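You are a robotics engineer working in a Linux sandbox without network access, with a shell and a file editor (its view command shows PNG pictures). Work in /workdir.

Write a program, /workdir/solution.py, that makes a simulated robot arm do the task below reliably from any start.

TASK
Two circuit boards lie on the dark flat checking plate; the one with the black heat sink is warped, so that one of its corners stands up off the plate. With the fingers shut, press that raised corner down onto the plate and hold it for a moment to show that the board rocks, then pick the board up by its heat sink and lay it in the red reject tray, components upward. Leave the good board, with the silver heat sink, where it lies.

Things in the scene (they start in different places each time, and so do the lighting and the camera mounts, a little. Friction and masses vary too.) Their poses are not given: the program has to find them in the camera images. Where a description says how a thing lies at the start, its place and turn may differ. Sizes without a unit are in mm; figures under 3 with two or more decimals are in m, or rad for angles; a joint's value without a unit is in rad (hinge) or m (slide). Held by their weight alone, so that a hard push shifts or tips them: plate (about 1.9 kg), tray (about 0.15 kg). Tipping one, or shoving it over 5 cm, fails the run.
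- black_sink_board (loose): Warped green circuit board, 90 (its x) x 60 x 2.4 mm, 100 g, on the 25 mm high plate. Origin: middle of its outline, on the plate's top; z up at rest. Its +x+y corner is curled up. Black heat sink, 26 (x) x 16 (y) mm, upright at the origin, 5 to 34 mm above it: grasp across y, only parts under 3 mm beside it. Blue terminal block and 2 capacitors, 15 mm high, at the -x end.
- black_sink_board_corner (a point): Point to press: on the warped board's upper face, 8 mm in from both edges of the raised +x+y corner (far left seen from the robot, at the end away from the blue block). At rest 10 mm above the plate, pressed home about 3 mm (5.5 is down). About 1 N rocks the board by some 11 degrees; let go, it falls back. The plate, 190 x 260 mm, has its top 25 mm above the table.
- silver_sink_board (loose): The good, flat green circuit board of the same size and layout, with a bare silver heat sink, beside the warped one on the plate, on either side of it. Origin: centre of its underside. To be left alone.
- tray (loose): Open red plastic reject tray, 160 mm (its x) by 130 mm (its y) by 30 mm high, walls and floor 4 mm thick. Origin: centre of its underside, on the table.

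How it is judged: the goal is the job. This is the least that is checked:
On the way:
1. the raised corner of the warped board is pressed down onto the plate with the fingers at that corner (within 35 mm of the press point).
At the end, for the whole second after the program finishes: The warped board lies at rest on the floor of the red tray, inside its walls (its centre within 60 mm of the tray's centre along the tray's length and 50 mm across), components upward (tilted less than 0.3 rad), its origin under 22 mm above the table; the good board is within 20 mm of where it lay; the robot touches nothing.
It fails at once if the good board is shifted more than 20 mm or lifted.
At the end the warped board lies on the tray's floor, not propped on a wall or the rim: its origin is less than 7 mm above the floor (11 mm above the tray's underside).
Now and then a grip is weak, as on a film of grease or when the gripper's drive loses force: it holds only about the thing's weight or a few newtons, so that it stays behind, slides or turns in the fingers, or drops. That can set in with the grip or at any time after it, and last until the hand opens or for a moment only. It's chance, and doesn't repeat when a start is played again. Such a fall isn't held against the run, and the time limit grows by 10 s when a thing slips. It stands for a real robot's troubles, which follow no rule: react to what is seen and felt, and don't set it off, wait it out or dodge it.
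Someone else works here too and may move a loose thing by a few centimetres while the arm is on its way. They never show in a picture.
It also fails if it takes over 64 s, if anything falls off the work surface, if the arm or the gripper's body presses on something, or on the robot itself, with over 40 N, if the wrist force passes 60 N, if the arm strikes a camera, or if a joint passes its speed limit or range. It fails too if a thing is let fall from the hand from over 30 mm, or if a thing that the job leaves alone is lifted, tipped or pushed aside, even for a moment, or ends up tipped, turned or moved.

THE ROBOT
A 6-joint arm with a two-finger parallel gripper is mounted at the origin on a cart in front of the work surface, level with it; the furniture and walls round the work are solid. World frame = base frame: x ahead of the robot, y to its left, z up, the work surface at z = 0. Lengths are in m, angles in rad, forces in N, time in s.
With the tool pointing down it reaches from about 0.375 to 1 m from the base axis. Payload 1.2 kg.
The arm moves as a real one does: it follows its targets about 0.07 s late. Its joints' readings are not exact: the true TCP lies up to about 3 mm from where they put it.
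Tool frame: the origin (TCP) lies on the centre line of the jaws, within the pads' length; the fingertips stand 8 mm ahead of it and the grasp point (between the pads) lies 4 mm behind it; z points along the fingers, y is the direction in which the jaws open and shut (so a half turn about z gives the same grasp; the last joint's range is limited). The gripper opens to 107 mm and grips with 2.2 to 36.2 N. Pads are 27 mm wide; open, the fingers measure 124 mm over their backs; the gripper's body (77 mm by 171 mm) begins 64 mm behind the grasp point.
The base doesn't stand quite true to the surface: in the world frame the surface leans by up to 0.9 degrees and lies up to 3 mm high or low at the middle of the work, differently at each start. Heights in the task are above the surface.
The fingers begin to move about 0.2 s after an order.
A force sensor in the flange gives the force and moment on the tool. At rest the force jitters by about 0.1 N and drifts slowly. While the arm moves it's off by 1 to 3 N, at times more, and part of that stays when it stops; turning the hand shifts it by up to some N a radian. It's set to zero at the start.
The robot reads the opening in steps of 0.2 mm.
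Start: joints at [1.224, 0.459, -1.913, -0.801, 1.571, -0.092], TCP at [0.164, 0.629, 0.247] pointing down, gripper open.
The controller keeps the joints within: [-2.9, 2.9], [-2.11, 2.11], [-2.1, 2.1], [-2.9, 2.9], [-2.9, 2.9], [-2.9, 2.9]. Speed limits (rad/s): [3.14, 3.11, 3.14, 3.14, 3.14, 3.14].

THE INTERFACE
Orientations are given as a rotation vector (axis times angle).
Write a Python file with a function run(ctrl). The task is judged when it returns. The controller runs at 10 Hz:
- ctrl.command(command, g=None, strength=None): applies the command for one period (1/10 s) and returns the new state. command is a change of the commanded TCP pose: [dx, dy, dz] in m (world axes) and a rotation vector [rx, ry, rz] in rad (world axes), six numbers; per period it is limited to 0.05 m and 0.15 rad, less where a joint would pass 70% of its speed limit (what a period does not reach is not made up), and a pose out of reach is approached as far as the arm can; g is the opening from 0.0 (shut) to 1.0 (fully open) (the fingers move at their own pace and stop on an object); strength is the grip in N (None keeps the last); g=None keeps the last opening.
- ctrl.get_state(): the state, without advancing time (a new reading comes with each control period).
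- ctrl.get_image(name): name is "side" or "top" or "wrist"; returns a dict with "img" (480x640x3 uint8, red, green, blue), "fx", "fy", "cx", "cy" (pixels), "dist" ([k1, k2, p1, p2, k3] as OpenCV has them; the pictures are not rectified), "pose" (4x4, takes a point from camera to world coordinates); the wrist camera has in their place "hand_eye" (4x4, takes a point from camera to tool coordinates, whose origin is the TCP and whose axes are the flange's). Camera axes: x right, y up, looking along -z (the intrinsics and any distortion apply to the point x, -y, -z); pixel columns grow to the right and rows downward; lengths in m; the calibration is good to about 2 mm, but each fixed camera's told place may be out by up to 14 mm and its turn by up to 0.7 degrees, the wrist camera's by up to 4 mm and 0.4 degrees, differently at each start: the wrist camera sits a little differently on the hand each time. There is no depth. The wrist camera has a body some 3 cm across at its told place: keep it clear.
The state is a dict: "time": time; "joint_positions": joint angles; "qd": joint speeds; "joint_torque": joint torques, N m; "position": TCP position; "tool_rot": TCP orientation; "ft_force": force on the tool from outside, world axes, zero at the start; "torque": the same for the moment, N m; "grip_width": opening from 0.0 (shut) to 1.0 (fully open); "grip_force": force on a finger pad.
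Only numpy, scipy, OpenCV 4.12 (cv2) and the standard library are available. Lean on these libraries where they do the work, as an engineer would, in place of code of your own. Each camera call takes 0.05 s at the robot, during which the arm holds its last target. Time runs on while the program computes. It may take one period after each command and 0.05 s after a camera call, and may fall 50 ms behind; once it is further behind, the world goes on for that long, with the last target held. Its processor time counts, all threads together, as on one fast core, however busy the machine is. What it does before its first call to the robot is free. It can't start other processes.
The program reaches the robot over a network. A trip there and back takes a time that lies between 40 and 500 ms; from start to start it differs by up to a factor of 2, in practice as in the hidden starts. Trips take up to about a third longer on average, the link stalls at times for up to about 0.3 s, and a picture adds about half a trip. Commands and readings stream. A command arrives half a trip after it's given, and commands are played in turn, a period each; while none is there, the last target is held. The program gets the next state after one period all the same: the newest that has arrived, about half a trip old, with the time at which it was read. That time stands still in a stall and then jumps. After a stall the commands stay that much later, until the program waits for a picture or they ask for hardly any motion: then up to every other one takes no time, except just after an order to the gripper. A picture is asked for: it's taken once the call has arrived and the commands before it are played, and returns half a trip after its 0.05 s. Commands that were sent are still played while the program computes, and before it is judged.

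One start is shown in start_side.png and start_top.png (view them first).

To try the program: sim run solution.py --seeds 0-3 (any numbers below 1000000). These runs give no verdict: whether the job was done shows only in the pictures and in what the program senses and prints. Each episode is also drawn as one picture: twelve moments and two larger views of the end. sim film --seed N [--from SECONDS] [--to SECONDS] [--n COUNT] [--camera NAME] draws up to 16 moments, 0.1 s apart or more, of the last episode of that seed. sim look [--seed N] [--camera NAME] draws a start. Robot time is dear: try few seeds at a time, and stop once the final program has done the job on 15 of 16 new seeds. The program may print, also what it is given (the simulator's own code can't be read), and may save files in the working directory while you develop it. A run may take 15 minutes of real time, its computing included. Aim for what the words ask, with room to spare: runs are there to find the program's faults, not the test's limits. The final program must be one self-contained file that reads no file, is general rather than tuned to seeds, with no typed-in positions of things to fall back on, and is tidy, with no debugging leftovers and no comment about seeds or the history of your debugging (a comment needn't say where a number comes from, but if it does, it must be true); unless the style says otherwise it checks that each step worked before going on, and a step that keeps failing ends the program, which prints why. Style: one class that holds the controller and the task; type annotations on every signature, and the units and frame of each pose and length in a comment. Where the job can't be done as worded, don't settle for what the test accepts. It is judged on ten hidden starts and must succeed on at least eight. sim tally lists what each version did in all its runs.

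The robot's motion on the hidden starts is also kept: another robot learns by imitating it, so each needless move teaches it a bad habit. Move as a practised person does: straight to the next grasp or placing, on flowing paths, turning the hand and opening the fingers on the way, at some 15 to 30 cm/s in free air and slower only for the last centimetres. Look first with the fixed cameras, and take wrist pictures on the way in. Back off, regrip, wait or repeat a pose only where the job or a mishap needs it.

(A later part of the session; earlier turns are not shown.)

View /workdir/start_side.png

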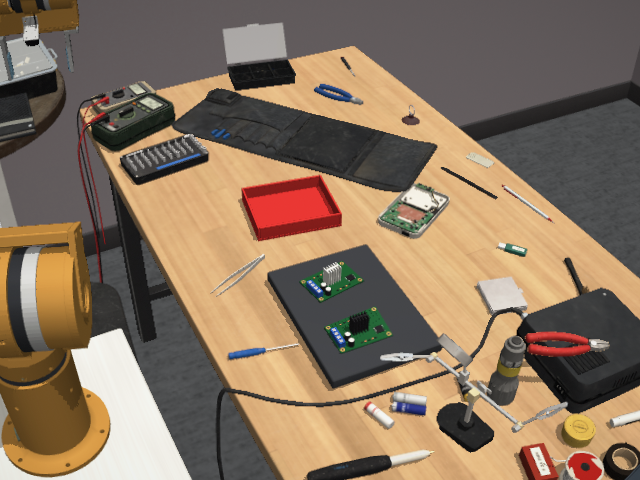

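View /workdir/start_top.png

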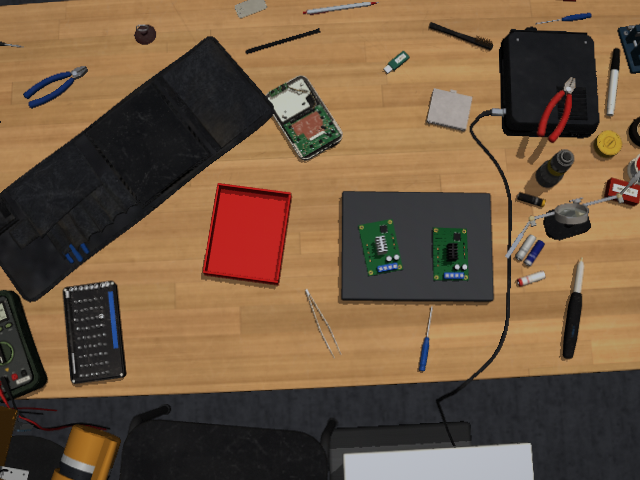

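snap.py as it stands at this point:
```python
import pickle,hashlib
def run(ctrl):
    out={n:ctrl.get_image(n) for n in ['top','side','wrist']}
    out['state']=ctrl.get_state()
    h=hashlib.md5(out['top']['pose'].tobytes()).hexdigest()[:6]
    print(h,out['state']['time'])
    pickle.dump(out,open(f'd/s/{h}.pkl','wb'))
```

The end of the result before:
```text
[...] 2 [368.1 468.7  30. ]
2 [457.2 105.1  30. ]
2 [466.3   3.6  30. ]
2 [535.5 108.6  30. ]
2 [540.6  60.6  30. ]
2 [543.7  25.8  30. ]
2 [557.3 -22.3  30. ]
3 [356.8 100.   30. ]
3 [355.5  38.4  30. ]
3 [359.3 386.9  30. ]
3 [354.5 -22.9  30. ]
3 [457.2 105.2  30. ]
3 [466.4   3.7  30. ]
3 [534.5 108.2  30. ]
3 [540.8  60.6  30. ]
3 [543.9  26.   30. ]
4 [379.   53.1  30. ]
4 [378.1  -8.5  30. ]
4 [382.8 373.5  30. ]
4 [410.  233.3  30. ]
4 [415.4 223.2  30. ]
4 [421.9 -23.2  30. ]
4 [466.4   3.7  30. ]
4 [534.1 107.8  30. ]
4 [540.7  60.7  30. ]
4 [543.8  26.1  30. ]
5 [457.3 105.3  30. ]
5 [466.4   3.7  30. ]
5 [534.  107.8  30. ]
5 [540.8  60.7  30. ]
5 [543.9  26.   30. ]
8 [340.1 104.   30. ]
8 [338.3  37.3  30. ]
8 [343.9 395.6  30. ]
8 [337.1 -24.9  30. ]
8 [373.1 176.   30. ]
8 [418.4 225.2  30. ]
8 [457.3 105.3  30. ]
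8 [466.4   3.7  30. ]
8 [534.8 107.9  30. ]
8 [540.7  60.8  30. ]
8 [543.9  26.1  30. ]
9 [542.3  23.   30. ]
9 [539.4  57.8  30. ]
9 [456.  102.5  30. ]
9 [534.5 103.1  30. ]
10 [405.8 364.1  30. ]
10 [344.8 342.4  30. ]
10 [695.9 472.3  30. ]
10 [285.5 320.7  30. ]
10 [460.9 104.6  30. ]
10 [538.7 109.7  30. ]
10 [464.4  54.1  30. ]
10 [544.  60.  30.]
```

```bash
cd /workdir; cat > t.py <<'E'
import pickle,cv2,numpy as np
from scipy.spatial.transform import Rotation as R
from scipy.optimize import least_squares
np.set_printoptions(precision=2,suppress=True,linewidth=150)
l,p=pickle.load(open('d/probe2.pkl','rb'))
init=np.array([(536,107,39),(541,60,28),(457,105,30),(464,54,28),(544,26,28),(466,4,28),(557,-22,28)])/1e3
obs=[]
for i in (2,3,4,5,8,9,10):
    n,im,s=p[i];T=np.eye(4);T[:3,:3]=R.from_rotvec(s['tool_rot']).as_matrix();T[:3,3]=s['position'];C=T@im['hand_eye']
    K=np.array([[im['fx'],0,im['cx']],[0,im['fy'],im['cy']],[0,0,1]])
    h=cv2.cvtColor(im['img'],cv2.COLOR_RGB2HSV)
    m=cv2.inRange(h,(15,70,120),(30,255,255))
    for c in cv2.findContours(m,cv2.RETR_EXTERNAL,cv2.CHAIN_APPROX_NONE)[0]:
        if 40<cv2.contourArea(c)<300:
            M=cv2.moments(c);u=cv2.undistortPoints(np.array([[[M['m10']/M['m00'],M['m01']/M['m00']]]]),K,im['dist'])[0,0]
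            d=C[:3,:3]@[u[0],-u[1],-1];w=C[:3,3]+d*(.03-C[2,3])/d[2];e=np.linalg.norm(init[:,:2]-w[:2],axis=1)
            if e.min()<.008: obs.append((T,e.argmin(),u))
def res(x):
    H=im['hand_eye'].copy();H[:3,3]+=x[:3];H[:3,:3]=R.from_rotvec(x[3:6]).as_matrix()@H[:3,:3];P=x[6:].reshape(-1,3);r=[]
    for T,k,u in obs:
        c=np.linalg.inv(T@H)@np.r_[P[k],1];r+=list(462*(np.array([c[0],-c[1]])/-c[2]-u))
    return np.r_[r,x[:3]/.003*.3,x[3:6]/.005*.3,(P-init).ravel()*10]
o=least_squares(res,np.r_[np.zeros(6),init.ravel()]);print(o.x[:6]*1e3,o.fun[:2*len(obs)].std());P=o.x[6:].reshape(-1,3)*1e3;print(P)
print(np.linalg.norm(P[:,None]-P,axis=2))
E
python t.py
```

```text
[1.54 2.88 1.11 0.79 0.32 1.58] 0.11823516888639965
[[538.53 107.62  35.06]
 [541.69  57.59  27.73]
 [458.2  102.52  27.87]
 [462.58  52.04  29.2 ]
 [544.89  23.1   28.14]
 [467.45   1.08  28.39]
 [558.6  -24.5   29.26]]
[[  0.    50.66  80.81  94.29  85.03 128.24 133.75]
 [ 50.66   0.    94.82  79.32  34.64  93.3   83.82]
 [ 80.81  94.82   0.    50.69 117.57 101.86 161.91]
 [ 94.29  79.32  50.69   0.    87.25  51.2  122.79]
 [ 85.03  34.64 117.57  87.25   0.    80.51  49.55]
 [128.24  93.3  101.86  51.2   80.51   0.    94.67]
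 [133.75  83.82 161.91 122.79  49.55  94.67   0.  ]]
```

```bash
cd /workdir; cat > solution.py <<'E'
"""Press the warped board's raised corner down, then lay the board in the reject tray.

Units are m, rad, N and s; picture coordinates are in pixels.
A Pose is [x, y, z, yaw, pitch, roll] in the world frame, turned Rz(yaw) Ry(pitch) Rx(roll).
A Frame is a 4x4 matrix that takes a point from a thing's own frame to the world frame.
The hand frame is the tool frame turned half a turn about x: origin at the TCP, z back along
the fingers, x toward the wrist camera. Its pitch is the hand's lean, zero when pointing down.
The work lies nearer the base than the elbow lets an upright hand come, so the hand leans
outward about its jaw axis, which keeps the pads flat on the heat sink.
"""
from itertools import product
from typing import Any, Callable, Optional

import cv2
import numpy as np
from scipy.optimize import least_squares
from scipy.spatial.transform import Rotation

Array = np.ndarray
Pose = np.ndarray
Frame = np.ndarray
View = dict[str, Any]  # "hsv" picture, intrinsics "K" and "dist", "frame" of the camera (OpenCV axes)
Leg = tuple[Pose, float]  # hand pose to head for (world), speed in m/s

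# Arm and hand; lengths in m.
SHOULDER_HEIGHT, SIDE_OFFSET, UPPER_ARM, FOREARM = 0.2636, 0.06, 0.5184, 0.3792
WRIST_LINK, HAND_LENGTH = 0.1538, 0.2098
ELBOW_MAX = 2.04  # rad, kept short of the joint's limit
LEAN_MIN, LEAN_MAX, LEAN_STEP = np.radians([20.0, 58.0, 1.0])  # rad
TIP_EDGE = np.array([0.0135, 0.0, -0.008])  # lower edge of the leaning fingertips, hand frame
FULL_OPENING, GRASP_OPENING = 0.107, 0.052  # m between the pads
GRIP_FORCE = 30.0  # N
HALF_TURN = np.diag([1.0, -1.0, -1.0, 1.0])  # hand <-> tool axes, and OpenCV <-> given camera axes

# Motion.
PERIOD = 0.1  # s
FAST, NEAR, SLOW, CREEP = 0.28, 0.16, 0.06, 0.012  # m/s
TURN_SPEED = 1.0  # rad/s
EASING = np.array([1.0, 3.0, 4.0, 3.0, 1.0]) / 12  # rounds a path's ends and corners
MAX_LEAD = 0.005  # m that the target may run ahead of the reading when feeling for contact
TOUCH_FORCE, BUMP_FORCE = 4.0, 15.0  # N
TRIES = 4

# Warped board; m in its own frame. It is folded along the diagonal opposite the raised corner.
BOARD_OUTLINE = np.array([[x, y, z + (0.009 if x > 0 and y > 0 else 0.0)]
                          for x, y, z in product((-0.045, 0.045), (-0.03, 0.03), (0.0, 0.0024))])
RINGS = np.array([[0.04, 0.025, 0.0103], [0.04, -0.025, 0.0027],
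                  [-0.04, 0.025, 0.0027], [-0.04, -0.025, 0.0027]])  # gold mounting rings
RING_RADIUS = 0.0033
BLOCK_PROBES = np.array([[x, y, 0.007] for x, y in product((-0.041, -0.038, -0.035), (-0.016, -0.006, 0.004))])
SINK_PROBES = np.array(list(product((-0.008, -0.004, 0.0, 0.004, 0.008), (-0.002, 0.002), (0.022, 0.03))))
PRESS_POINT = np.array([0.036, 0.021, 0.010])
PRESSED_HEIGHT = 0.0026  # of the press point above the plate, pressed home
GRASP_EDGE = np.array([0.005, 0.0, 0.011])  # where TIP_EDGE goes for the grasp
SINK_WIDTH, SINK_HEIGHT = 0.016, 0.034

# Plate and tray; m.
PLATE_TOP, TRAY_FLOOR, TRAY_RIM = 0.025, 0.004, 0.03  # above the table
TRAY_OUTLINE = np.array(list(product((-0.08, 0.08), (-0.065, 0.065), (0.0, TRAY_RIM))))  # tray frame
TRAY_INSIDE = np.array([0.076, 0.061])  # half sizes, tray frame

# How far a fit may stray from its first guess, per Pose element (m, rad).
AT_KNOWN_HEIGHT = np.array([1.0, 1.0, 0.001, 10.0, 0.002, 0.002])
LEVEL = np.array([1.0, 1.0, 0.02, 10.0, 0.005, 0.005])
ANY_WAY = np.array([1.0, 1.0, 0.03, 10.0, 0.3, 0.3])

# Colours as OpenCV HSV ranges.
GREEN = [((50, 95, 22), (88, 255, 255))]
GOLD = [((12, 60, 70), (34, 255, 255))]
BLUE = [((102, 120, 35), (125, 255, 255))]
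RED = [((0, 140, 35), (6, 255, 255)), ((172, 140, 35), (180, 255, 255))]


def frame_of(pose: Pose) -> Frame:
    frame = np.eye(4)
    frame[:3, :3] = Rotation.from_euler("ZYX", pose[3:]).as_matrix()
    frame[:3, 3] = pose[:3]
    return frame


def pose_of(frame: Frame) -> Pose:
    return np.r_[frame[:3, 3], Rotation.from_matrix(frame[:3, :3]).as_euler("ZYX")]


def apply(frame: Frame, points: Array) -> Array:
    return points @ frame[:3, :3].T + frame[:3, 3]


def raised(pose: Pose, height: float) -> Pose:
    """The pose moved up the world's z by height (m)."""
    return pose + [0.0, 0.0, height, 0.0, 0.0, 0.0]


def backed_off(hand: Pose, distance: float) -> Pose:
    """The hand pose drawn back along the fingers by distance (m)."""
    return np.r_[apply(frame_of(hand), np.array([0.0, 0.0, distance])), hand[3:]]


def within_reach(hand: Pose) -> bool:
    """Whether the elbow can fold far enough for this hand pose (world)."""
    back = frame_of(hand)[:3, 2]
    wrist = hand[:3] + HAND_LENGTH * back
    swing = np.arctan2(wrist[1], wrist[0]) - np.arcsin(SIDE_OFFSET / np.hypot(*wrist[:2]))
    link = np.cross([-np.sin(swing), np.cos(swing), 0.0], back)
    joint = wrist - WRIST_LINK * link / np.linalg.norm(link)
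    span_sq = (joint @ [np.cos(swing), np.sin(swing), 0.0]) ** 2 + (joint[2] - SHOULDER_HEIGHT) ** 2
    return span_sq >= UPPER_ARM ** 2 + FOREARM ** 2 + 2 * UPPER_ARM * FOREARM * np.cos(ELBOW_MAX)


def hand_at(board: Pose, point: Array, lean: float) -> Pose:
    """Hand pose (world) with TIP_EDGE on a point of the board (board frame), leaning against the board."""
    hand = frame_of(np.r_[point, 0.0, lean, 0.0])
    hand[:3, 3] -= hand[:3, :3] @ TIP_EDGE
    return pose_of(frame_of(board) @ hand)


def least_lean(boards: list[Pose]) -> float:
    """The least lean (rad) with which the heat sink can be held at all these board poses (world)."""
    for lean in np.arange(LEAN_MIN, LEAN_MAX, LEAN_STEP):
        if all(within_reach(hand_at(board, GRASP_EDGE, lean)) for board in boards):
            return lean
    return LEAN_MAX


def plan_path(start: Pose, legs: list[Leg]) -> list[Pose]:
    """One hand pose (world) per period along the legs, swinging about the base, with eased corners."""
    poses = np.array([start] + [pose for pose, _ in legs])
    polar = np.c_[np.hypot(poses[:, 0], poses[:, 1]), np.arctan2(poses[:, 1], poses[:, 0]), poses[:, 2:]]
    change = np.diff(polar, axis=0)
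    length = np.linalg.norm(np.c_[change[:, 0], change[:, 1] * polar[1:, 0], change[:, 2]], axis=1)
    turn = np.linalg.norm(change[:, 3:], axis=1)
    times = np.r_[0.0, np.cumsum(np.maximum(length / [speed for _, speed in legs], turn / TURN_SPEED) + 1e-6)]
    ticks = np.linspace(0.0, times[-1], int(np.ceil(times[-1] / PERIOD)) + 1)
    steps = [np.convolve(np.diff(np.interp(ticks, times, column)), EASING) for column in polar.T]
    return [np.r_[p[0] * np.cos(p[1]), p[0] * np.sin(p[1]), p[2:]] for p in polar[0] + np.cumsum(steps, axis=1).T]


def colour_mask(hsv: Array, ranges: list) -> Array:
    return np.bitwise_or.reduce([cv2.inRange(hsv, low, high) for low, high in ranges])


def blobs(mask: Array, least_area: float) -> list[Array]:
    """Outer contours (n x 2 pixels) of the mask's patches of at least least_area pixels."""
    contours, _ = cv2.findContours(mask, cv2.RETR_EXTERNAL, cv2.CHAIN_APPROX_NONE)
    return [c[:, 0].astype(np.float32) for c in contours if cv2.contourArea(c) >= least_area]


def rectify(view: View, pixels: Array) -> Array:
    """Pixels with the lens distortion taken out."""
    return cv2.undistortPoints(pixels.reshape(-1, 1, 2).astype(float), view["K"], view["dist"], P=view["K"])[:, 0]


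def project(view: View, points: Array) -> Array:
    """Rectified pixels of points (world)."""
    seen = (points - view["frame"][:3, 3]) @ view["frame"][:3, :3] @ view["K"].T
    return seen[:, :2] / seen[:, 2:]


def on_plane(view: View, pixels: Array, height: float) -> Array:
    """Where rectified pixels meet the level plane at height (m, world); n x 2, m, world."""
    rays = np.c_[pixels, np.ones(len(pixels))] @ np.linalg.inv(view["K"]).T @ view["frame"][:3, :3].T
    eye = view["frame"][:3, 3]
    return eye[:2] + rays[:, :2] * (height - eye[2]) / rays[:, 2:]


def colours_at(view: View, pose: Pose, points: Array) -> Array:
    """HSV values (n x 1 x 3) seen at points in the frame of a thing at pose (world)."""
    seen = apply(np.linalg.inv(view["frame"]) @ frame_of(pose), points)
    pixels = cv2.projectPoints(seen, np.zeros(3), np.zeros(3), view["K"], view["dist"])[0]
    return cv2.remap(view["hsv"], pixels.astype(np.float32), None, cv2.INTER_NEAREST)


def silhouette(view: View, contour: Array) -> Array:
    """Rectified pixels of a contour that lie on its convex hull, so not where something cuts into it."""
    height, width = view["hsv"].shape[:2]
    pixels = rectify(view, contour).astype(np.float32)
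    keep = (outside(pixels, pixels) > -1.5) & np.all((contour > 1) & (contour < [width - 2, height - 2]), axis=1)
    return pixels[keep][::max(1, keep.sum() // 80)]


def outside(pixels: Array, corners: Array) -> Array:
    """How far (pixels) each pixel lies outside the convex hull of the corners; negative within."""
    hull = corners[cv2.convexHull(corners.astype(np.float32), returnPoints=False)[:, 0]]
    sides = np.roll(hull, -1, axis=0) - hull
    normals = sides[:, ::-1] * [1.0, -1.0] / np.linalg.norm(sides, axis=1, keepdims=True)
    return np.max(pixels @ normals.T - np.sum(hull * normals, axis=1), axis=1)


def footprint(view: View, pixels: Array, height: float) -> tuple[Pose, Array]:
    """Pose (world, x along the long side) and size (m) of the rectangle round pixels seen at height (m)."""
    centre, size, angle = cv2.minAreaRect(on_plane(view, pixels, height).astype(np.float32))
    yaw = np.radians(angle) + (np.pi / 2 if size[0] < size[1] else 0.0)
    return np.r_[centre, height, (yaw + np.pi / 2) % np.pi - np.pi / 2, 0.0, 0.0], np.sort(size)[::-1]


def fit_pose(view: View, edge: Array, outline: Array, guess: Pose, freedom: Array, scales: tuple[float, ...],
             marks: Optional[tuple[Array, Array]] = None) -> tuple[Pose, float]:
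    """Pose (world) that puts a convex outline (own frame) on the edge pixels, and the share that it fits.

    scales are the outlier distances (pixels) of successive passes; marks pairs points (own frame)
    with the rectified pixels at which they were seen.
    """
    def misfit(pose: Pose) -> Array:
        frame = frame_of(pose)
        gaps = outside(edge, project(view, apply(frame, outline))) + 0.5
        if marks is None:
            return np.r_[gaps, (pose - guess) / freedom]
        return np.r_[0.4 * gaps, (pose - guess) / freedom, 2 * (project(view, apply(frame, marks[0])) - marks[1]).ravel()]

    pose = guess
    for scale in scales:
        pose = least_squares(misfit, pose, loss="cauchy", f_scale=scale, x_scale=[1, 1, 1, 20, 20, 20],
                             ftol=1e-3, max_nfev=15).x
    gaps = outside(edge, project(view, apply(frame_of(pose), outline))) + 0.5
    return pose, float(np.mean(np.abs(gaps) < 2.5))


def find_rings(view: View, board: Pose) -> tuple[Array, Array]:
    """The gold rings (board frame) seen whole near where the board pose (world) puts them, and their pixels."""
    patches = [cv2.moments(rectify(view, c).astype(np.float32)) for c in blobs(colour_mask(view["hsv"], GOLD), 12)]
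    points, pixels = [], []
    for ring in RINGS:
        centre, *rim = project(view, apply(frame_of(board), ring + RING_RADIUS * np.eye(3, k=-1)))
        area = np.pi * abs(np.linalg.det(rim - centre))
        for patch in patches:
            pixel = np.array([patch["m10"], patch["m01"]]) / patch["m00"]
            if 0.65 < patch["m00"] / area < 1.35 and np.linalg.norm(pixel - centre) < np.sqrt(area):
                points.append(ring)
                pixels.append(pixel)
    return np.reshape(points, (-1, 3)), np.reshape(pixels, (-1, 2))


def fit_board(view: View, edge: Array, guess: Pose, freedom: Array) -> Optional[Pose]:
    """Board pose (world) from its green edge pixels and its rings, or None if they don't make a board."""
    board, share = fit_pose(view, edge, BOARD_OUTLINE, guess, freedom, (6.0, 1.5))
    rings = find_rings(view, board)
    if len(rings[0]) >= 2:
        board, share = fit_pose(view, edge, BOARD_OUTLINE, board, freedom, (1.5,), rings)
    return board if share > 0.7 else None


def blue_share(view: View, board: Pose) -> float:
    return float(np.mean(colour_mask(colours_at(view, board, BLOCK_PROBES), BLUE) > 0))


def sink_brightness(view: View, board: Pose, green: Array) -> float:
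    """Brightness of the heat sink of a board at this pose (world) over that of the green mask."""
    return np.percentile(colours_at(view, board, SINK_PROBES)[:, 0, 2], 70) / cv2.mean(view["hsv"], green)[2]


def find_boards(view: View, height: float, freedom: Array) -> dict[str, Pose]:
    """Poses (world) of the "warped" and the "good" board, as far as seen, their origins near height (m)."""
    green = colour_mask(view["hsv"], GREEN)
    found = {}
    for contour in sorted(blobs(green, 400), key=cv2.contourArea):
        edge = silhouette(view, contour)
        if len(edge) < 20:
            continue
        middle, size = footprint(view, edge, height)
        if not (0.06 < size[0] < 0.15 and 0.04 < size[1] < 0.1):
            continue
        turns = [middle + [0.0, 0.0, 0.0, turn, 0.0, 0.0] for turn in (0.0, np.pi, np.pi / 2, -np.pi / 2)]
        for guess in sorted(turns, key=lambda pose: -blue_share(view, pose))[:2]:
            board = fit_board(view, edge, guess, freedom)
            if board is not None and blue_share(view, board) > 0.3:
                found["warped" if sink_brightness(view, board, green) < 0.7 else "good"] = pose_of(frame_of(board))
                break
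    return found


def track_board(view: View, expected: Pose) -> Optional[Pose]:
    """Pose (world) of a board partly hidden by the fingers, near where it is expected (world)."""
    corners = project(view, apply(frame_of(expected), BOARD_OUTLINE))
    parts = [c for c in blobs(colour_mask(view["hsv"], GREEN), 150) if np.median(outside(rectify(view, c), corners)) < 15]
    return fit_board(view, silhouette(view, np.vstack(parts)), expected, ANY_WAY) if parts else None


def find_tray(view: View, expected: Optional[Pose] = None) -> Optional[Pose]:
    """Pose (world) of the tray: the largest red patch, or the red patches round where it is expected (world)."""
    parts = blobs(colour_mask(view["hsv"], RED), 300)
    if expected is None:
        parts = sorted(parts, key=cv2.contourArea)[-1:]
    else:
        parts = [c for c in parts
                 if np.linalg.norm(on_plane(view, rectify(view, c), TRAY_RIM).mean(axis=0) - expected[:2]) < 0.13]
    if not parts:
        return None
    edge = silhouette(view, np.vstack(parts))
    if expected is None:
        guess, freedom = raised(footprint(view, edge, TRAY_RIM)[0], -TRAY_RIM), AT_KNOWN_HEIGHT
    else:
        guess, freedom = expected, LEVEL
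    tray, share = fit_pose(view, edge, TRAY_OUTLINE, guess, freedom, (30.0, 6.0, 1.5))
    return tray if share > 0.6 else None


class RejectWarpedBoard:
    """The controller and the task."""

    def __init__(self, ctrl: Any) -> None:
        self.ctrl = ctrl
        self.state: dict[str, Any] = ctrl.get_state()
        self.target: Pose = pose_of(self.hand())  # commanded hand pose, world
        self.opening: float = FULL_OPENING  # commanded, m
        self.board: Pose = np.zeros(6)  # warped board as last seen lying, world
        self.good: Optional[Pose] = None  # good board, world
        self.tray: Pose = np.zeros(6)  # world
        self.held: Frame = np.eye(4)  # board frame to hand frame while it is gripped

    # Sensing

    def hand(self) -> Frame:
        """The hand frame by the latest reading."""
        tool = np.eye(4)
        tool[:3, :3] = Rotation.from_rotvec(self.state["tool_rot"]).as_matrix()
        tool[:3, 3] = self.state["position"]
        return tool @ HALF_TURN

    def width(self) -> float:
        """Gap between the pads, m."""
        return self.state["grip_width"] * FULL_OPENING

    def holding(self) -> bool:
        return abs(self.width() - SINK_WIDTH) < 0.005

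    def look(self, camera: str) -> View:
        shot = self.ctrl.get_image(camera)
        self.state = self.ctrl.get_state()
        frame = self.hand() @ HALF_TURN @ shot["hand_eye"] if camera == "wrist" else shot["pose"]
        return {"hsv": cv2.cvtColor(shot["img"], cv2.COLOR_RGB2HSV), "frame": frame @ HALF_TURN,
                "K": np.array([[shot["fx"], 0.0, shot["cx"]], [0.0, shot["fy"], shot["cy"]], [0.0, 0.0, 1.0]]),
                "dist": np.asarray(shot["dist"])}

    # Moving

    def step(self, pose: Pose) -> None:
        """Command a hand pose (world) for one period, moved outward if the elbow can't fold that far."""
        pose = pose.copy()
        while not within_reach(pose):
            pose[:2] *= 1.001
        turn = Rotation.from_euler("ZYX", pose[3:]) * Rotation.from_euler("ZYX", self.target[3:]).inv()
        self.state = self.ctrl.command(np.r_[pose[:3] - self.target[:3], turn.as_rotvec()],
                                       g=self.opening / FULL_OPENING, strength=GRIP_FORCE)
        self.target = pose

    def wait(self, duration: float, until: Callable[[], bool] = lambda: False) -> bool:
        """Hold still for at most duration (s); whether the condition came true."""
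        for _ in range(round(duration / PERIOD)):
            if until():
                return True
            self.step(self.target)
        return until()

    def move(self, legs: list[Leg], opening: Optional[tuple[float, int]] = None,
             abort: Callable[[], bool] = lambda: False) -> bool:
        """Follow the legs in one flowing motion; False if it was aborted.

        opening is a gap between the pads (m) and the period at which to order it, negative from the end.
        """
        path = plan_path(self.target, legs)
        stride = np.zeros(6)
        for tick, pose in enumerate(path):
            if abort():
                for share in (0.6, 0.25):
                    self.step(self.target + share * np.r_[stride[:2], max(stride[2], 0.0), stride[3:]])
                return False
            if opening is not None and tick == opening[1] % len(path):
                self.opening = opening[0]
            stride = pose - self.target
            self.step(pose)
        return True

    def bump_guard(self) -> Callable[[], bool]:
        """A test for a force on the hand well beyond the present one."""
        rest = self.state["ft_force"].copy()
        return lambda: bool(np.linalg.norm(self.state["ft_force"] - rest) > BUMP_FORCE)

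    def touch_down(self, goal: Pose, run_in: float, overrun: float) -> bool:
        """Go down to a hand pose (world) where contact is due, and rest lightly on it; whether it was felt.

        The last run_in (m) is slow; the search ends overrun (m) below the goal.
        """
        rest = self.state["ft_force"][2]
        if not self.move([(raised(goal, run_in + 0.02), NEAR), (raised(goal, run_in), SLOW)], abort=self.bump_guard()):
            return False
        pushes = 0
        for _ in range(round((run_in + overrun) / CREEP / PERIOD) + 30):
            height = self.state["position"][2]
            pushes = pushes + 1 if self.state["ft_force"][2] - rest > TOUCH_FORCE else 0
            if pushes == 2:
                self.step(raised(self.target, max(height - 0.0005 - self.target[2], 0.0)))
                return True
            lowest = max(height - MAX_LEAD, goal[2] - overrun)
            self.step(raised(self.target, 0.0 if pushes else np.clip(lowest - self.target[2], -CREEP * PERIOD, 0.0)))
        return False

    # The task

    def survey(self) -> None:
        """Find the boards and the tray with the fixed cameras."""
        boards, tray = {}, None
        for camera in ("top", "side") * 2:
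            view = self.look(camera)
            boards = find_boards(view, PLATE_TOP, AT_KNOWN_HEIGHT) | boards
            tray = find_tray(view) if tray is None else tray
            if "warped" in boards and tray is not None:
                self.board, self.good, self.tray = boards["warped"], boards.get("good"), tray
                return
        raise RuntimeError("the fixed cameras don't show both the warped board and the tray")

    def sight_board(self, freedom: Array) -> bool:
        """Measure the lying board with the wrist camera; whether it was seen."""
        boards = find_boards(self.look("wrist"), self.board[2], freedom)
        self.board, self.good = boards.get("warped", self.board), boards.get("good", self.good)
        return "warped" in boards

    def search_board(self) -> None:
        """Find the board roughly after losing sight or hold of it."""
        for camera in ("wrist", "side", "top") * 2:
            boards = find_boards(self.look(camera), PLATE_TOP / 2, ANY_WAY)
            if "warped" in boards:
                self.board = boards["warped"]
                if camera != "wrist":
                    self.board = np.r_[self.board[:2], PLATE_TOP, self.board[3], 0.0, 0.0]
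                return
        raise RuntimeError("no camera shows the warped board lying components upward")

    def lean(self) -> float:
        """Lean (rad) that reaches the board both where it lies and in the tray."""
        return least_lean([self.board, raised(self.tray, TRAY_FLOOR)])

    def press_corner(self) -> None:
        """Press the raised corner onto the plate with shut fingers and hold it there."""
        self.opening = 0.0
        for _ in range(TRIES):
            hover = raised(hand_at(self.board, PRESS_POINT, self.lean()), 0.065)
            self.move([(hover, FAST)])
            if not self.sight_board(LEVEL):
                self.search_board()
                continue
            home = hand_at(self.board, np.r_[PRESS_POINT[:2], PRESSED_HEIGHT], self.lean())
            if self.touch_down(home, 0.005, 0.009):
                self.wait(0.4)
                pressed = track_board(self.look("wrist"), self.board)
                print("press", self.state["position"][2] - home[2], None if pressed is None else pressed - self.board)
                return
            self.move([(raised(self.target, 0.04), NEAR)])
        raise RuntimeError("the corner could not be pressed down")

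    def grasp(self) -> bool:
        """Grip the heat sink, looking on the way in; whether it is held."""
        over = backed_off(hand_at(self.board, GRASP_EDGE, self.lean()), 0.055)
        clear = raised(self.target, max(over[2] - 0.012 - self.target[2], 0.0))
        self.move([(clear, NEAR), (over, NEAR)], opening=(GRASP_OPENING, 1))
        if not self.sight_board(ANY_WAY):
            self.search_board()
            return False
        goal = hand_at(self.board, GRASP_EDGE, self.lean())
        if not self.move([(backed_off(goal, 0.04), NEAR), (backed_off(goal, 0.012), NEAR), (goal, SLOW)],
                         opening=(0.0, -2), abort=self.bump_guard()):
            return False
        self.wait(2.0, lambda: self.width() < SINK_WIDTH + 0.005 and self.state["grip_force"] > 0.5 * GRIP_FORCE)
        self.held = np.linalg.inv(self.hand()) @ frame_of(self.board)
        return self.holding()

    def hand_in_tray(self) -> Pose:
        """Hand pose (world) that sets the held board on the tray's floor, as level and central as reach allows."""
        for give in np.linspace(0.0, 1.0, 41):
            board = self.tray * [1, 1, 1, 1, 0, 0] + [0.0, 0.0, 0.0, 0.0, max(give - 0.3, 0.0), 0.0]
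            board[:2] *= 1 + min(give, 0.3) * 0.06 / np.hypot(*board[:2])
            board[2] += self.tray[2] + TRAY_FLOOR - apply(frame_of(board), BOARD_OUTLINE)[:, 2].min()
            hand = pose_of(frame_of(board) @ np.linalg.inv(self.held))
            if within_reach(hand):
                return hand
        raise RuntimeError("the tray is out of reach")

    def carry(self) -> bool:
        """Carry the board to above the tray; whether it is still held."""
        goal = self.hand_in_tray()
        level = goal[2] + PLATE_TOP + SINK_HEIGHT + 0.02
        return self.move([(raised(self.target, level - self.target[2]), NEAR), (raised(goal, level - goal[2]), FAST)],
                         abort=lambda: not self.holding())

    def lay(self) -> bool:
        view = self.look("wrist")
        tray = find_tray(view, self.tray)
        board = track_board(view, pose_of(self.hand() @ self.held))
        print("lay", tray, self.tray, None if board is None else board - pose_of(self.hand() @ self.held))
        self.tray = tray
        goal = self.hand_in_tray()
        print(self.touch_down(goal, 0.005, 0.009), self.state["position"][2] - goal[2])
        self.opening = GRASP_OPENING
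        self.wait(1.0, lambda: self.width() > SINK_WIDTH + 0.003)
        self.board = pose_of(self.hand() @ self.held)
        self.move([(backed_off(self.target, 0.06), NEAR)])
        print(self.board, self.sight_board(ANY_WAY), self.board)
        return True

    def run(self) -> None:
        self.survey()
        self.press_corner()
        if self.grasp() and self.carry():
            self.lay()


def run(ctrl: Any) -> None:
    try:
        RejectWarpedBoard(ctrl).run()
    except RuntimeError as reason:
        print(f"Stopped: {reason}")
E
cat > t.py <<'E'
import pickle,glob,time,numpy as np,cv2
import solution as S
np.set_printoptions(precision=3,suppress=True,linewidth=170)
def view(shot,s=None):
    class C:
        def get_image(_,n):return shot
        def get_state(_):return s or dict(tool_rot=[3.14,0,0],position=[0,0,0])
    return S.RejectWarpedBoard(C()).look('wrist' if 'hand_eye' in shot else 'top')
if __name__=='__main__':
  for f in sorted(glob.glob('d/s/*')):
    o=pickle.load(open(f,'rb'))
    for n in('top','side'):
        t=time.process_time();v=view(o[n]);b=S.find_boards(v,.025,S.AT_KNOWN_HEIGHT);tr=S.find_tray(v);t=time.process_time()-t
        g=S.colour_mask(v['hsv'],S.GREEN)
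        print(f[4:10],n,round(t,2),[(k,x[[0,1,3]],round(float(S.sink_brightness(v,x,g)),2),round(S.blue_share(v,x),1)) for k,x in sorted(b.items())],None if tr is None else tr[[0,1,3]])
  l,p=pickle.load(open('d/probe2.pkl','rb'))
  for n,im,s in p[2:]:
    if n=='wrist':
        v=view(im,s);t=time.process_time();b=S.find_boards(v,.025,S.ANY_WAY);print(round(time.process_time()-t,2),b,[len(S.find_rings(v,x)[0]) for x in b.values()],S.find_tray(v,np.array([.39,.41,0,0,0,0])))
E
OMP_NUM_THREADS=1 python t.py | sed 's/array//g'
```

```text
3485ba top 0.09 [('good', ([0.476, 0.19 , 0.024]), 2.14, 0.4), ('warped', ([ 0.478,  0.098, -0.195]), 0.35, 0.6)] [ 0.442  0.419 -0.057]
3485ba side 0.14 [('warped', ([ 0.476,  0.087, -0.195]), 0.55, 0.4)] [ 0.444  0.416 -0.061]
3a5188 top 0.07 [('good', ([ 0.487, -0.021,  0.133]), 2.99, 0.8), ('warped', ([ 0.474,  0.091, -0.26 ]), 0.32, 0.7)] [ 0.353  0.413 -0.148]
3a5188 side 0.04 [] [0.31  0.227 1.395]
51e8ca top 0.13 [('good', ([ 0.462, -0.039, -0.061]), 2.73, 0.8), ('warped', ([0.508, 0.084, 0.009]), 0.49, 0.8)] [0.361 0.307 0.136]
51e8ca side 0.12 [('good', ([ 0.466, -0.007, -0.065]), 1.96, 0.8)] [0.351 0.319 0.136]
698fef top 0.05 [('good', ([0.538, 0.093, 0.879]), 2.3, 0.7), ('warped', ([0.509, 0.215, 0.876]), 0.42, 0.6)] [0.433 0.404 0.142]
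698fef side 0.07 [('good', ([0.555, 0.102, 0.873]), 2.55, 0.8), ('warped', ([0.524, 0.224, 0.884]), 0.34, 0.9)] [0.447 0.412 0.149]
6c6fd3 top 0.05 [('good', ([0.511, 0.094, 0.481]), 2.24, 0.7), ('warped', ([ 0.493, -0.043,  0.109]), 0.57, 0.7)] [ 0.382  0.371 -0.132]
6c6fd3 side 0.12 [('good', ([0.54 , 0.136, 0.465]), 1.95, 0.8), ('warped', ([ 0.495, -0.038,  0.123]), 0.4, 0.4)] [ 0.396  0.392 -0.13 ]
72e55c top 0.07 [('good', ([0.469, 0.134, 0.34 ]), 2.83, 0.6), ('warped', ([0.532, 0.015, 0.318]), 0.33, 0.8)] [ 0.403  0.344 -0.18 ]
72e55c side 0.1 [('good', ([0.47 , 0.147, 0.357]), 2.34, 0.8), ('warped', ([0.532, 0.027, 0.332]), 0.46, 0.3)] [0.339 0.172 1.357]
78aab5 top 0.08 [('good', ([ 0.548, -0.05 , -0.552]), 2.7, 0.6), ('warped', ([ 0.574,  0.069, -0.244]), 0.32, 0.6)] [0.515 0.414 0.031]
78aab5 side 0.11 [('good', ([ 0.547, -0.044, -0.552]), 2.23, 0.6), ('warped', ([ 0.573,  0.079, -0.231]), 0.28, 0.9)] [0.51  0.431 0.041]
7bedb0 top 0.09 [('good', ([ 0.484, -0.031, -0.238]), 2.64, 0.7), ('warped', ([ 0.535,  0.081, -0.8  ]), 0.34, 0.6)] [0.377 0.379 0.023]
7bedb0 side 0.09 [('good', ([ 0.476, -0.048, -0.248]), 2.39, 0.8), ('warped', ([ 0.529,  0.068, -0.784]), 0.34, 0.7)] [0.369 0.366 0.027]
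94e49f top 0.08 [('good', ([0.559, 0.093, 0.008]), 2.23, 0.6), ('warped', ([ 0.566, -0.014, -0.206]), 0.41, 0.6)] [ 0.416  0.377 -0.188]
94e49f side 0.1 [('good', ([0.558, 0.102, 0.017]), 2.19, 0.8), ('warped', ([ 0.568, -0.009, -0.197]), 0.32, 0.7)] [0.344 0.193 1.362]
959fc7 top 0.06 [('good', ([0.499, 0.007, 0.294]), 2.55, 0.8), ('warped', ([0.487, 0.098, 0.067]), 0.33, 0.7)] [ 0.389  0.41  -0.037]
959fc7 side 0.09 [('good', ([0.531, 0.006, 0.251]), 2.13, 0.8), ('warped', ([0.503, 0.077, 0.055]), 0.3, 0.6)] [ 0.405  0.393 -0.049]
ac2e9a top 0.05 [('good', ([ 0.507, -0.001, -0.177]), 1.86, 0.6), ('warped', ([ 0.586,  0.079, -0.464]), 0.49, 0.4)] [ 0.372  0.282 -0.061]
ac2e9a side 0.09 [('good', ([ 0.496, -0.014, -0.196]), 2.42, 0.4), ('warped', ([ 0.576,  0.067, -0.468]), 0.23, 0.8)] [ 0.371  0.283 -0.066]
af08e9 top 0.05 [('good', ([0.571, 0.126, 0.315]), 2.6, 0.7), ('warped', ([0.527, 0.216, 0.086]), 0.35, 0.6)] [0.442 0.409 0.097]
af08e9 side 0.14 [('good', ([0.587, 0.142, 0.321]), 2.14, 0.8)] [0.443 0.401 0.1  ]
b886f5 top 0.07 [('good', ([ 0.445,  0.131, -0.028]), 2.16, 0.7), ('warped', ([ 0.471,  0.008, -0.314]), 0.34, 0.7)] [ 0.388  0.353 -0.164]
b886f5 side 0.09 [('good', ([ 0.448,  0.125, -0.024]), 2.07, 0.4), ('warped', ([ 0.478,  0.002, -0.312]), 0.47, 0.6)] [ 0.389  0.348 -0.164]
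c28f68 top 0.1 [('good', ([ 0.453, -0.044, -0.019]), 2.3, 0.6), ('warped', ([0.47 , 0.05 , 0.211]), 0.41, 0.6)] [ 0.419  0.42  -0.158]
c28f68 side 0.11 [('good', ([ 0.446, -0.042,  0.011]), 2.34, 0.7), ('warped', ([0.461, 0.051, 0.234]), 0.32, 0.8)] [0.337 0.224 1.369]
c4f831 top 0.08 [('good', ([ 0.567,  0.073, -0.69 ]), 2.48, 0.6), ('warped', ([ 0.502, -0.023, -0.054]), 0.37, 0.7)] [0.497 0.429 0.131]
c4f831 side 0.15 [('good', ([ 0.566,  0.089, -0.73 ]), 2.14, 0.8)] [0.496 0.455 0.129]
c9b1ce top 0.08 [('good', ([0.568, 0.007, 0.03 ]), 2.59, 0.6), ('warped', ([0.589, 0.125, 0.058]), 0.48, 0.6)] [0.511 0.432 0.052]
c9b1ce side 0.08 [('good', ([0.548, 0.   , 0.009]), 2.42, 0.8), ('warped', ([0.568, 0.117, 0.052]), 0.31, 0.8)] [0.49  0.425 0.039]
cb23a1 top 0.08 [('good', ([0.519, 0.157, 0.326]), 2.11, 0.4), ('warped', ([ 0.533,  0.052, -0.173]), 0.37, 0.6)] [0.443 0.397 0.161]
cb23a1 side 0.08 [('warped', ([ 0.504,  0.056, -0.185]), 0.45, 0.4)] [0.419 0.418 0.165]
e63adc top 0.08 [('good', ([0.537, 0.186, 0.347]), 1.8, 0.6), ('warped', ([0.514, 0.052, 0.4  ]), 0.51, 0.6)] [ 0.508  0.403 -0.062]
e63adc side 0.09 [('good', ([0.554, 0.206, 0.344]), 2.22, 0.9), ('warped', ([0.527, 0.071, 0.387]), 0.34, 0.7)] [ 0.525  0.425 -0.074]
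ff930d top 0.06 [('good', ([ 0.447,  0.005, -0.35 ]), 2.47, 0.6), ('warped', ([ 0.458,  0.118, -0.279]), 0.47, 0.4)] [0.426 0.332 0.041]
ff930d side 0.08 [('good', ([ 0.45 , -0.014, -0.357]), 2.39, 1.0), ('warped', ([ 0.462,  0.102, -0.266]), 0.27, 0.8)] [0.428 0.316 0.04 ]
ffe59b top 0.07 [('good', ([ 0.463,  0.188, -0.23 ]), 2.69, 0.4), ('warped', ([0.505, 0.086, 0.022]), 0.33, 0.8)] [0.51  0.421 0.086]
ffe59b side 0.07 [('good', ([ 0.456,  0.209, -0.233]), 2.03, 0.6), ('warped', ([0.489, 0.087, 0.039]), 0.35, 0.7)] [0.491 0.423 0.081]
0.06 {'good': ([ 0.511, -0.011,  0.024,  0.266,  0.092, -0.089]), 'warped': ([0.499, 0.083, 0.027, 0.064, 0.011, 0.004])} [3, 3] [ 0.395  0.423 -0.036 -0.245 -0.223  0.315]
0.07 {} [] [ 0.331  0.536 -0.17  -0.776 -0.092  0.808]
0.11 {} [] [ 0.356  0.452 -0.107 -0.209 -0.354  0.178]
0.05 {'warped': ([0.499, 0.083, 0.027, 0.062, 0.01 , 0.003])} [3] [ 0.429  0.403 -0.01  -0.246 -0.513  0.182]
0.04 {'warped': ([0.499, 0.083, 0.027, 0.061, 0.011, 0.001])} [3] [ 0.392  0.417 -0.04  -0.142 -0.259  0.113]
0.06 {'warped': ([0.498, 0.08 , 0.028, 0.064, 0.004, 0.003])} [3] [ 0.398  0.395 -0.    -0.041 -0.    -0.   ]
0.04 {'warped': ([0.502, 0.082, 0.027, 0.065, 0.007, 0.002])} [4] None
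0.01 {} [] [ 0.398  0.396 -0.    -0.038  0.008 -0.001]
```

```bash
cd /workdir; python - <<'E'
s=open('solution.py').read()
a=s.index('    def misfit(pose');b=s.index('    gaps = outside(edge, project(view, apply(frame_of(pose)')
s=s[:a]+'''    def misfit(pose: Pose, scale: float) -> Array:
        frame = frame_of(pose)
        gaps = outside(edge, project(view, apply(frame, outline))) + 0.5
        if marks is not None:
            gaps = np.r_[0.4 * gaps, 2 * (project(view, apply(frame, marks[0])) - marks[1]).ravel()]
        # The Cauchy loss is for the pixels only: the bounds on straying must hold in full.
        return np.r_[np.sign(gaps) * scale * np.sqrt(np.log1p((gaps / scale) ** 2)), (pose - guess) / freedom]

    pose = guess
    for scale in scales:
        pose = least_squares(misfit, pose, args=(scale,), method="lm", ftol=1e-3, max_nfev=100).x
'''+s[b:]
s=s.replace("blue_share(view, board) > 0.3","blue_share(view, board) > 0.2")
s=s.replace("AT_KNOWN_HEIGHT = np.array([1.0, 1.0, 0.001, 10.0, 0.002, 0.002])","AT_KNOWN_HEIGHT = np.array([1.0, 1.0, 0.001, 10.0, 0.003, 0.003])").replace("LEVEL = np.array([1.0, 1.0, 0.02, 10.0, 0.005, 0.005])","LEVEL = np.array([1.0, 1.0, 0.01, 10.0, 0.005, 0.005])")
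open('solution.py','w').write(s)
E
OMP_NUM_THREADS=1 python t.py | sed 's/array//g' | grep -v top
python - <<'E'
import pickle,cv2,numpy as np,solution as S
I=[]
for h in ['3a5188','51e8ca','af08e9','94e49f']:
    im=pickle.load(open(f'd/s/{h}.pkl','rb'))['side']['img'];v=cv2.cvtColor(im,cv2.COLOR_RGB2HSV);o=im[:,:,::-1].copy()
    o[S.colour_mask(v,S.RED)>0]=(255,0,255);o[S.colour_mask(v,S.GREEN)>0]=(0,255,0);I.append(o)
    r=v[S.colour_mask(v,S.RED)>0];print(np.bincount(r[:,0])[[0,1,2,3,4,5,6,177,178,179]])
cv2.imwrite('m.png',np.vstack([np.hstack(I[:2]),np.hstack(I[2:])]))
E
```

View /workdir/m.png

```text
3485ba side 0.13 [('warped', ([ 0.476,  0.088, -0.192]), 0.51, 0.4)] [ 0.44   0.404 -0.067]
3a5188 side 0.04 [] None
51e8ca side 0.13 [('good', ([ 0.452, -0.03 , -0.061]), 2.21, 0.7)] [0.351 0.319 0.136]
698fef side 0.06 [('good', ([0.555, 0.102, 0.873]), 2.55, 0.8), ('warped', ([0.524, 0.224, 0.883]), 0.34, 0.9)] [0.447 0.412 0.148]
6c6fd3 side 0.09 [('good', ([0.513, 0.095, 0.479]), 2.08, 0.8), ('warped', ([ 0.495, -0.039,  0.122]), 0.4, 0.4)] [ 0.387  0.366 -0.146]
72e55c side 0.07 [('good', ([0.47 , 0.147, 0.358]), 2.34, 0.8), ('warped', ([0.532, 0.027, 0.331]), 0.46, 0.3)] None
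78aab5 side 0.05 [('good', ([ 0.547, -0.044, -0.552]), 2.23, 0.6), ('warped', ([ 0.573,  0.079, -0.231]), 0.28, 0.9)] [0.51  0.43  0.037]
7bedb0 side 0.07 [('good', ([ 0.477, -0.046, -0.233]), 2.3, 0.8), ('warped', ([ 0.529,  0.068, -0.784]), 0.34, 0.7)] [0.369 0.366 0.026]
94e49f side 0.09 [('good', ([0.558, 0.102, 0.017]), 2.19, 0.8), ('warped', ([ 0.568, -0.009, -0.197]), 0.32, 0.7)] None
959fc7 side 0.06 [('good', ([ 0.51 , -0.026,  0.253]), 2.19, 0.8), ('warped', ([0.497, 0.066, 0.057]), 0.31, 0.8)] [ 0.4    0.378 -0.057]
ac2e9a side 0.07 [('good', ([ 0.496, -0.012, -0.173]), 2.42, 0.8), ('warped', ([ 0.576,  0.067, -0.468]), 0.23, 0.8)] [ 0.368  0.272 -0.07 ]
af08e9 side 0.1 [('good', ([0.565, 0.108, 0.337]), 2.27, 0.8)] [0.437 0.384 0.097]
b886f5 side 0.06 [('good', ([ 0.448,  0.125, -0.024]), 2.07, 0.4), ('warped', ([ 0.478,  0.001, -0.312]), 0.47, 0.6)] [ 0.389  0.347 -0.164]
c28f68 side 0.09 [('good', ([ 0.445, -0.042,  0.012]), 2.34, 0.7), ('warped', ([0.461, 0.051, 0.234]), 0.32, 0.8)] None
c4f831 side 0.16 [('good', ([ 0.569,  0.092, -0.694]), 2.19, 0.7)] [0.496 0.455 0.13 ]
c9b1ce side 0.07 [('good', ([ 0.548, -0.   ,  0.009]), 2.38, 0.8), ('warped', ([0.568, 0.117, 0.053]), 0.31, 0.8)] [0.49  0.425 0.04 ]
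cb23a1 side 0.04 [('warped', ([ 0.504,  0.056, -0.185]), 0.45, 0.4)] [0.413 0.401 0.16 ]
e63adc side 0.05 [('good', ([0.553, 0.206, 0.345]), 2.22, 0.9), ('warped', ([0.527, 0.071, 0.387]), 0.34, 0.7)] [ 0.525  0.425 -0.074]
ff930d side 0.05 [('good', ([ 0.451, -0.012, -0.337]), 2.22, 0.8), ('warped', ([ 0.462,  0.102, -0.266]), 0.27, 0.8)] [0.428 0.316 0.04 ]
ffe59b side 0.06 [('good', ([ 0.447,  0.188, -0.232]), 2.09, 0.7), ('warped', ([0.489, 0.087, 0.039]), 0.35, 0.7)] [0.491 0.423 0.082]
0.05 {'good': ([ 0.511, -0.011,  0.024,  0.266,  0.092, -0.089]), 'warped': ([0.499, 0.083, 0.027, 0.064, 0.011, 0.004])} [3, 3] None
0.03 {'good': ([0.499, 0.083, 0.026, 0.062, 0.011, 0.006])} [3] None
0.06 {} [] [ 0.326  0.454 -0.118 -0.033 -0.003 -0.003]
0.03 {'warped': ([0.499, 0.083, 0.027, 0.062, 0.01 , 0.003])} [3] [ 0.363  0.422 -0.058 -0.041 -0.001  0.   ]
0.05 {'warped': ([0.499, 0.083, 0.027, 0.061, 0.011, 0.001])} [3] [ 0.342  0.443 -0.106 -0.041 -0.007  0.007]
0.03 {'warped': ([0.498, 0.08 , 0.028, 0.064, 0.004, 0.003])} [3] [ 0.398  0.395 -0.    -0.041 -0.    -0.   ]
0.03 {'warped': ([0.502, 0.082, 0.027, 0.065, 0.007, 0.002])} [4] None
0.01 {} [] [ 0.398  0.396 -0.    -0.038  0.006 -0.001]
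Traceback (most recent call last):
  File "<stdin>", line 6, in <module>
IndexError: index 177 is out of bounds for axis 0 with size 7
```

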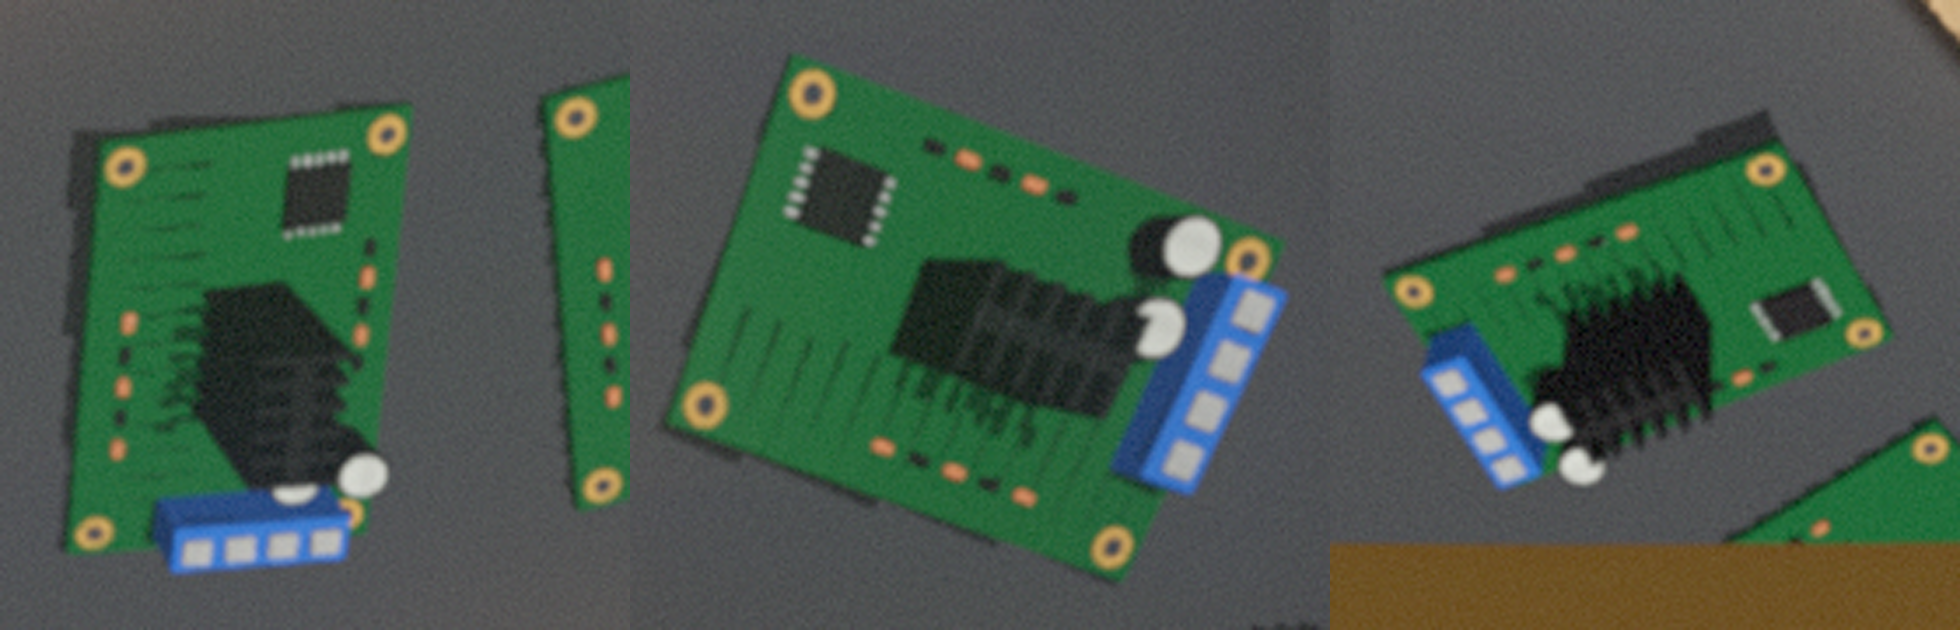

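```bash
cd /workdir; python - <<'E'
import pickle,cv2,numpy as np,solution as S
I=[]
for h in ['3a5188','51e8ca','af08e9','94e49f']:
    im=pickle.load(open(f'd/s/{h}.pkl','rb'))['side']['img'];v=cv2.cvtColor(im,cv2.COLOR_RGB2HSV);o=im[:,:,::-1].copy()
    o[S.colour_mask(v,S.RED)>0]=(255,0,255);o[S.colour_mask(v,S.GREEN)>0]=(0,255,0);I.append(cv2.resize(o[140:440,150:500],None,fx=2,fy=2,interpolation=0))
cv2.imwrite('m.png',np.vstack([np.hstack(I[:2]),np.hstack(I[2:])]))
E
```

View /workdir/m.png

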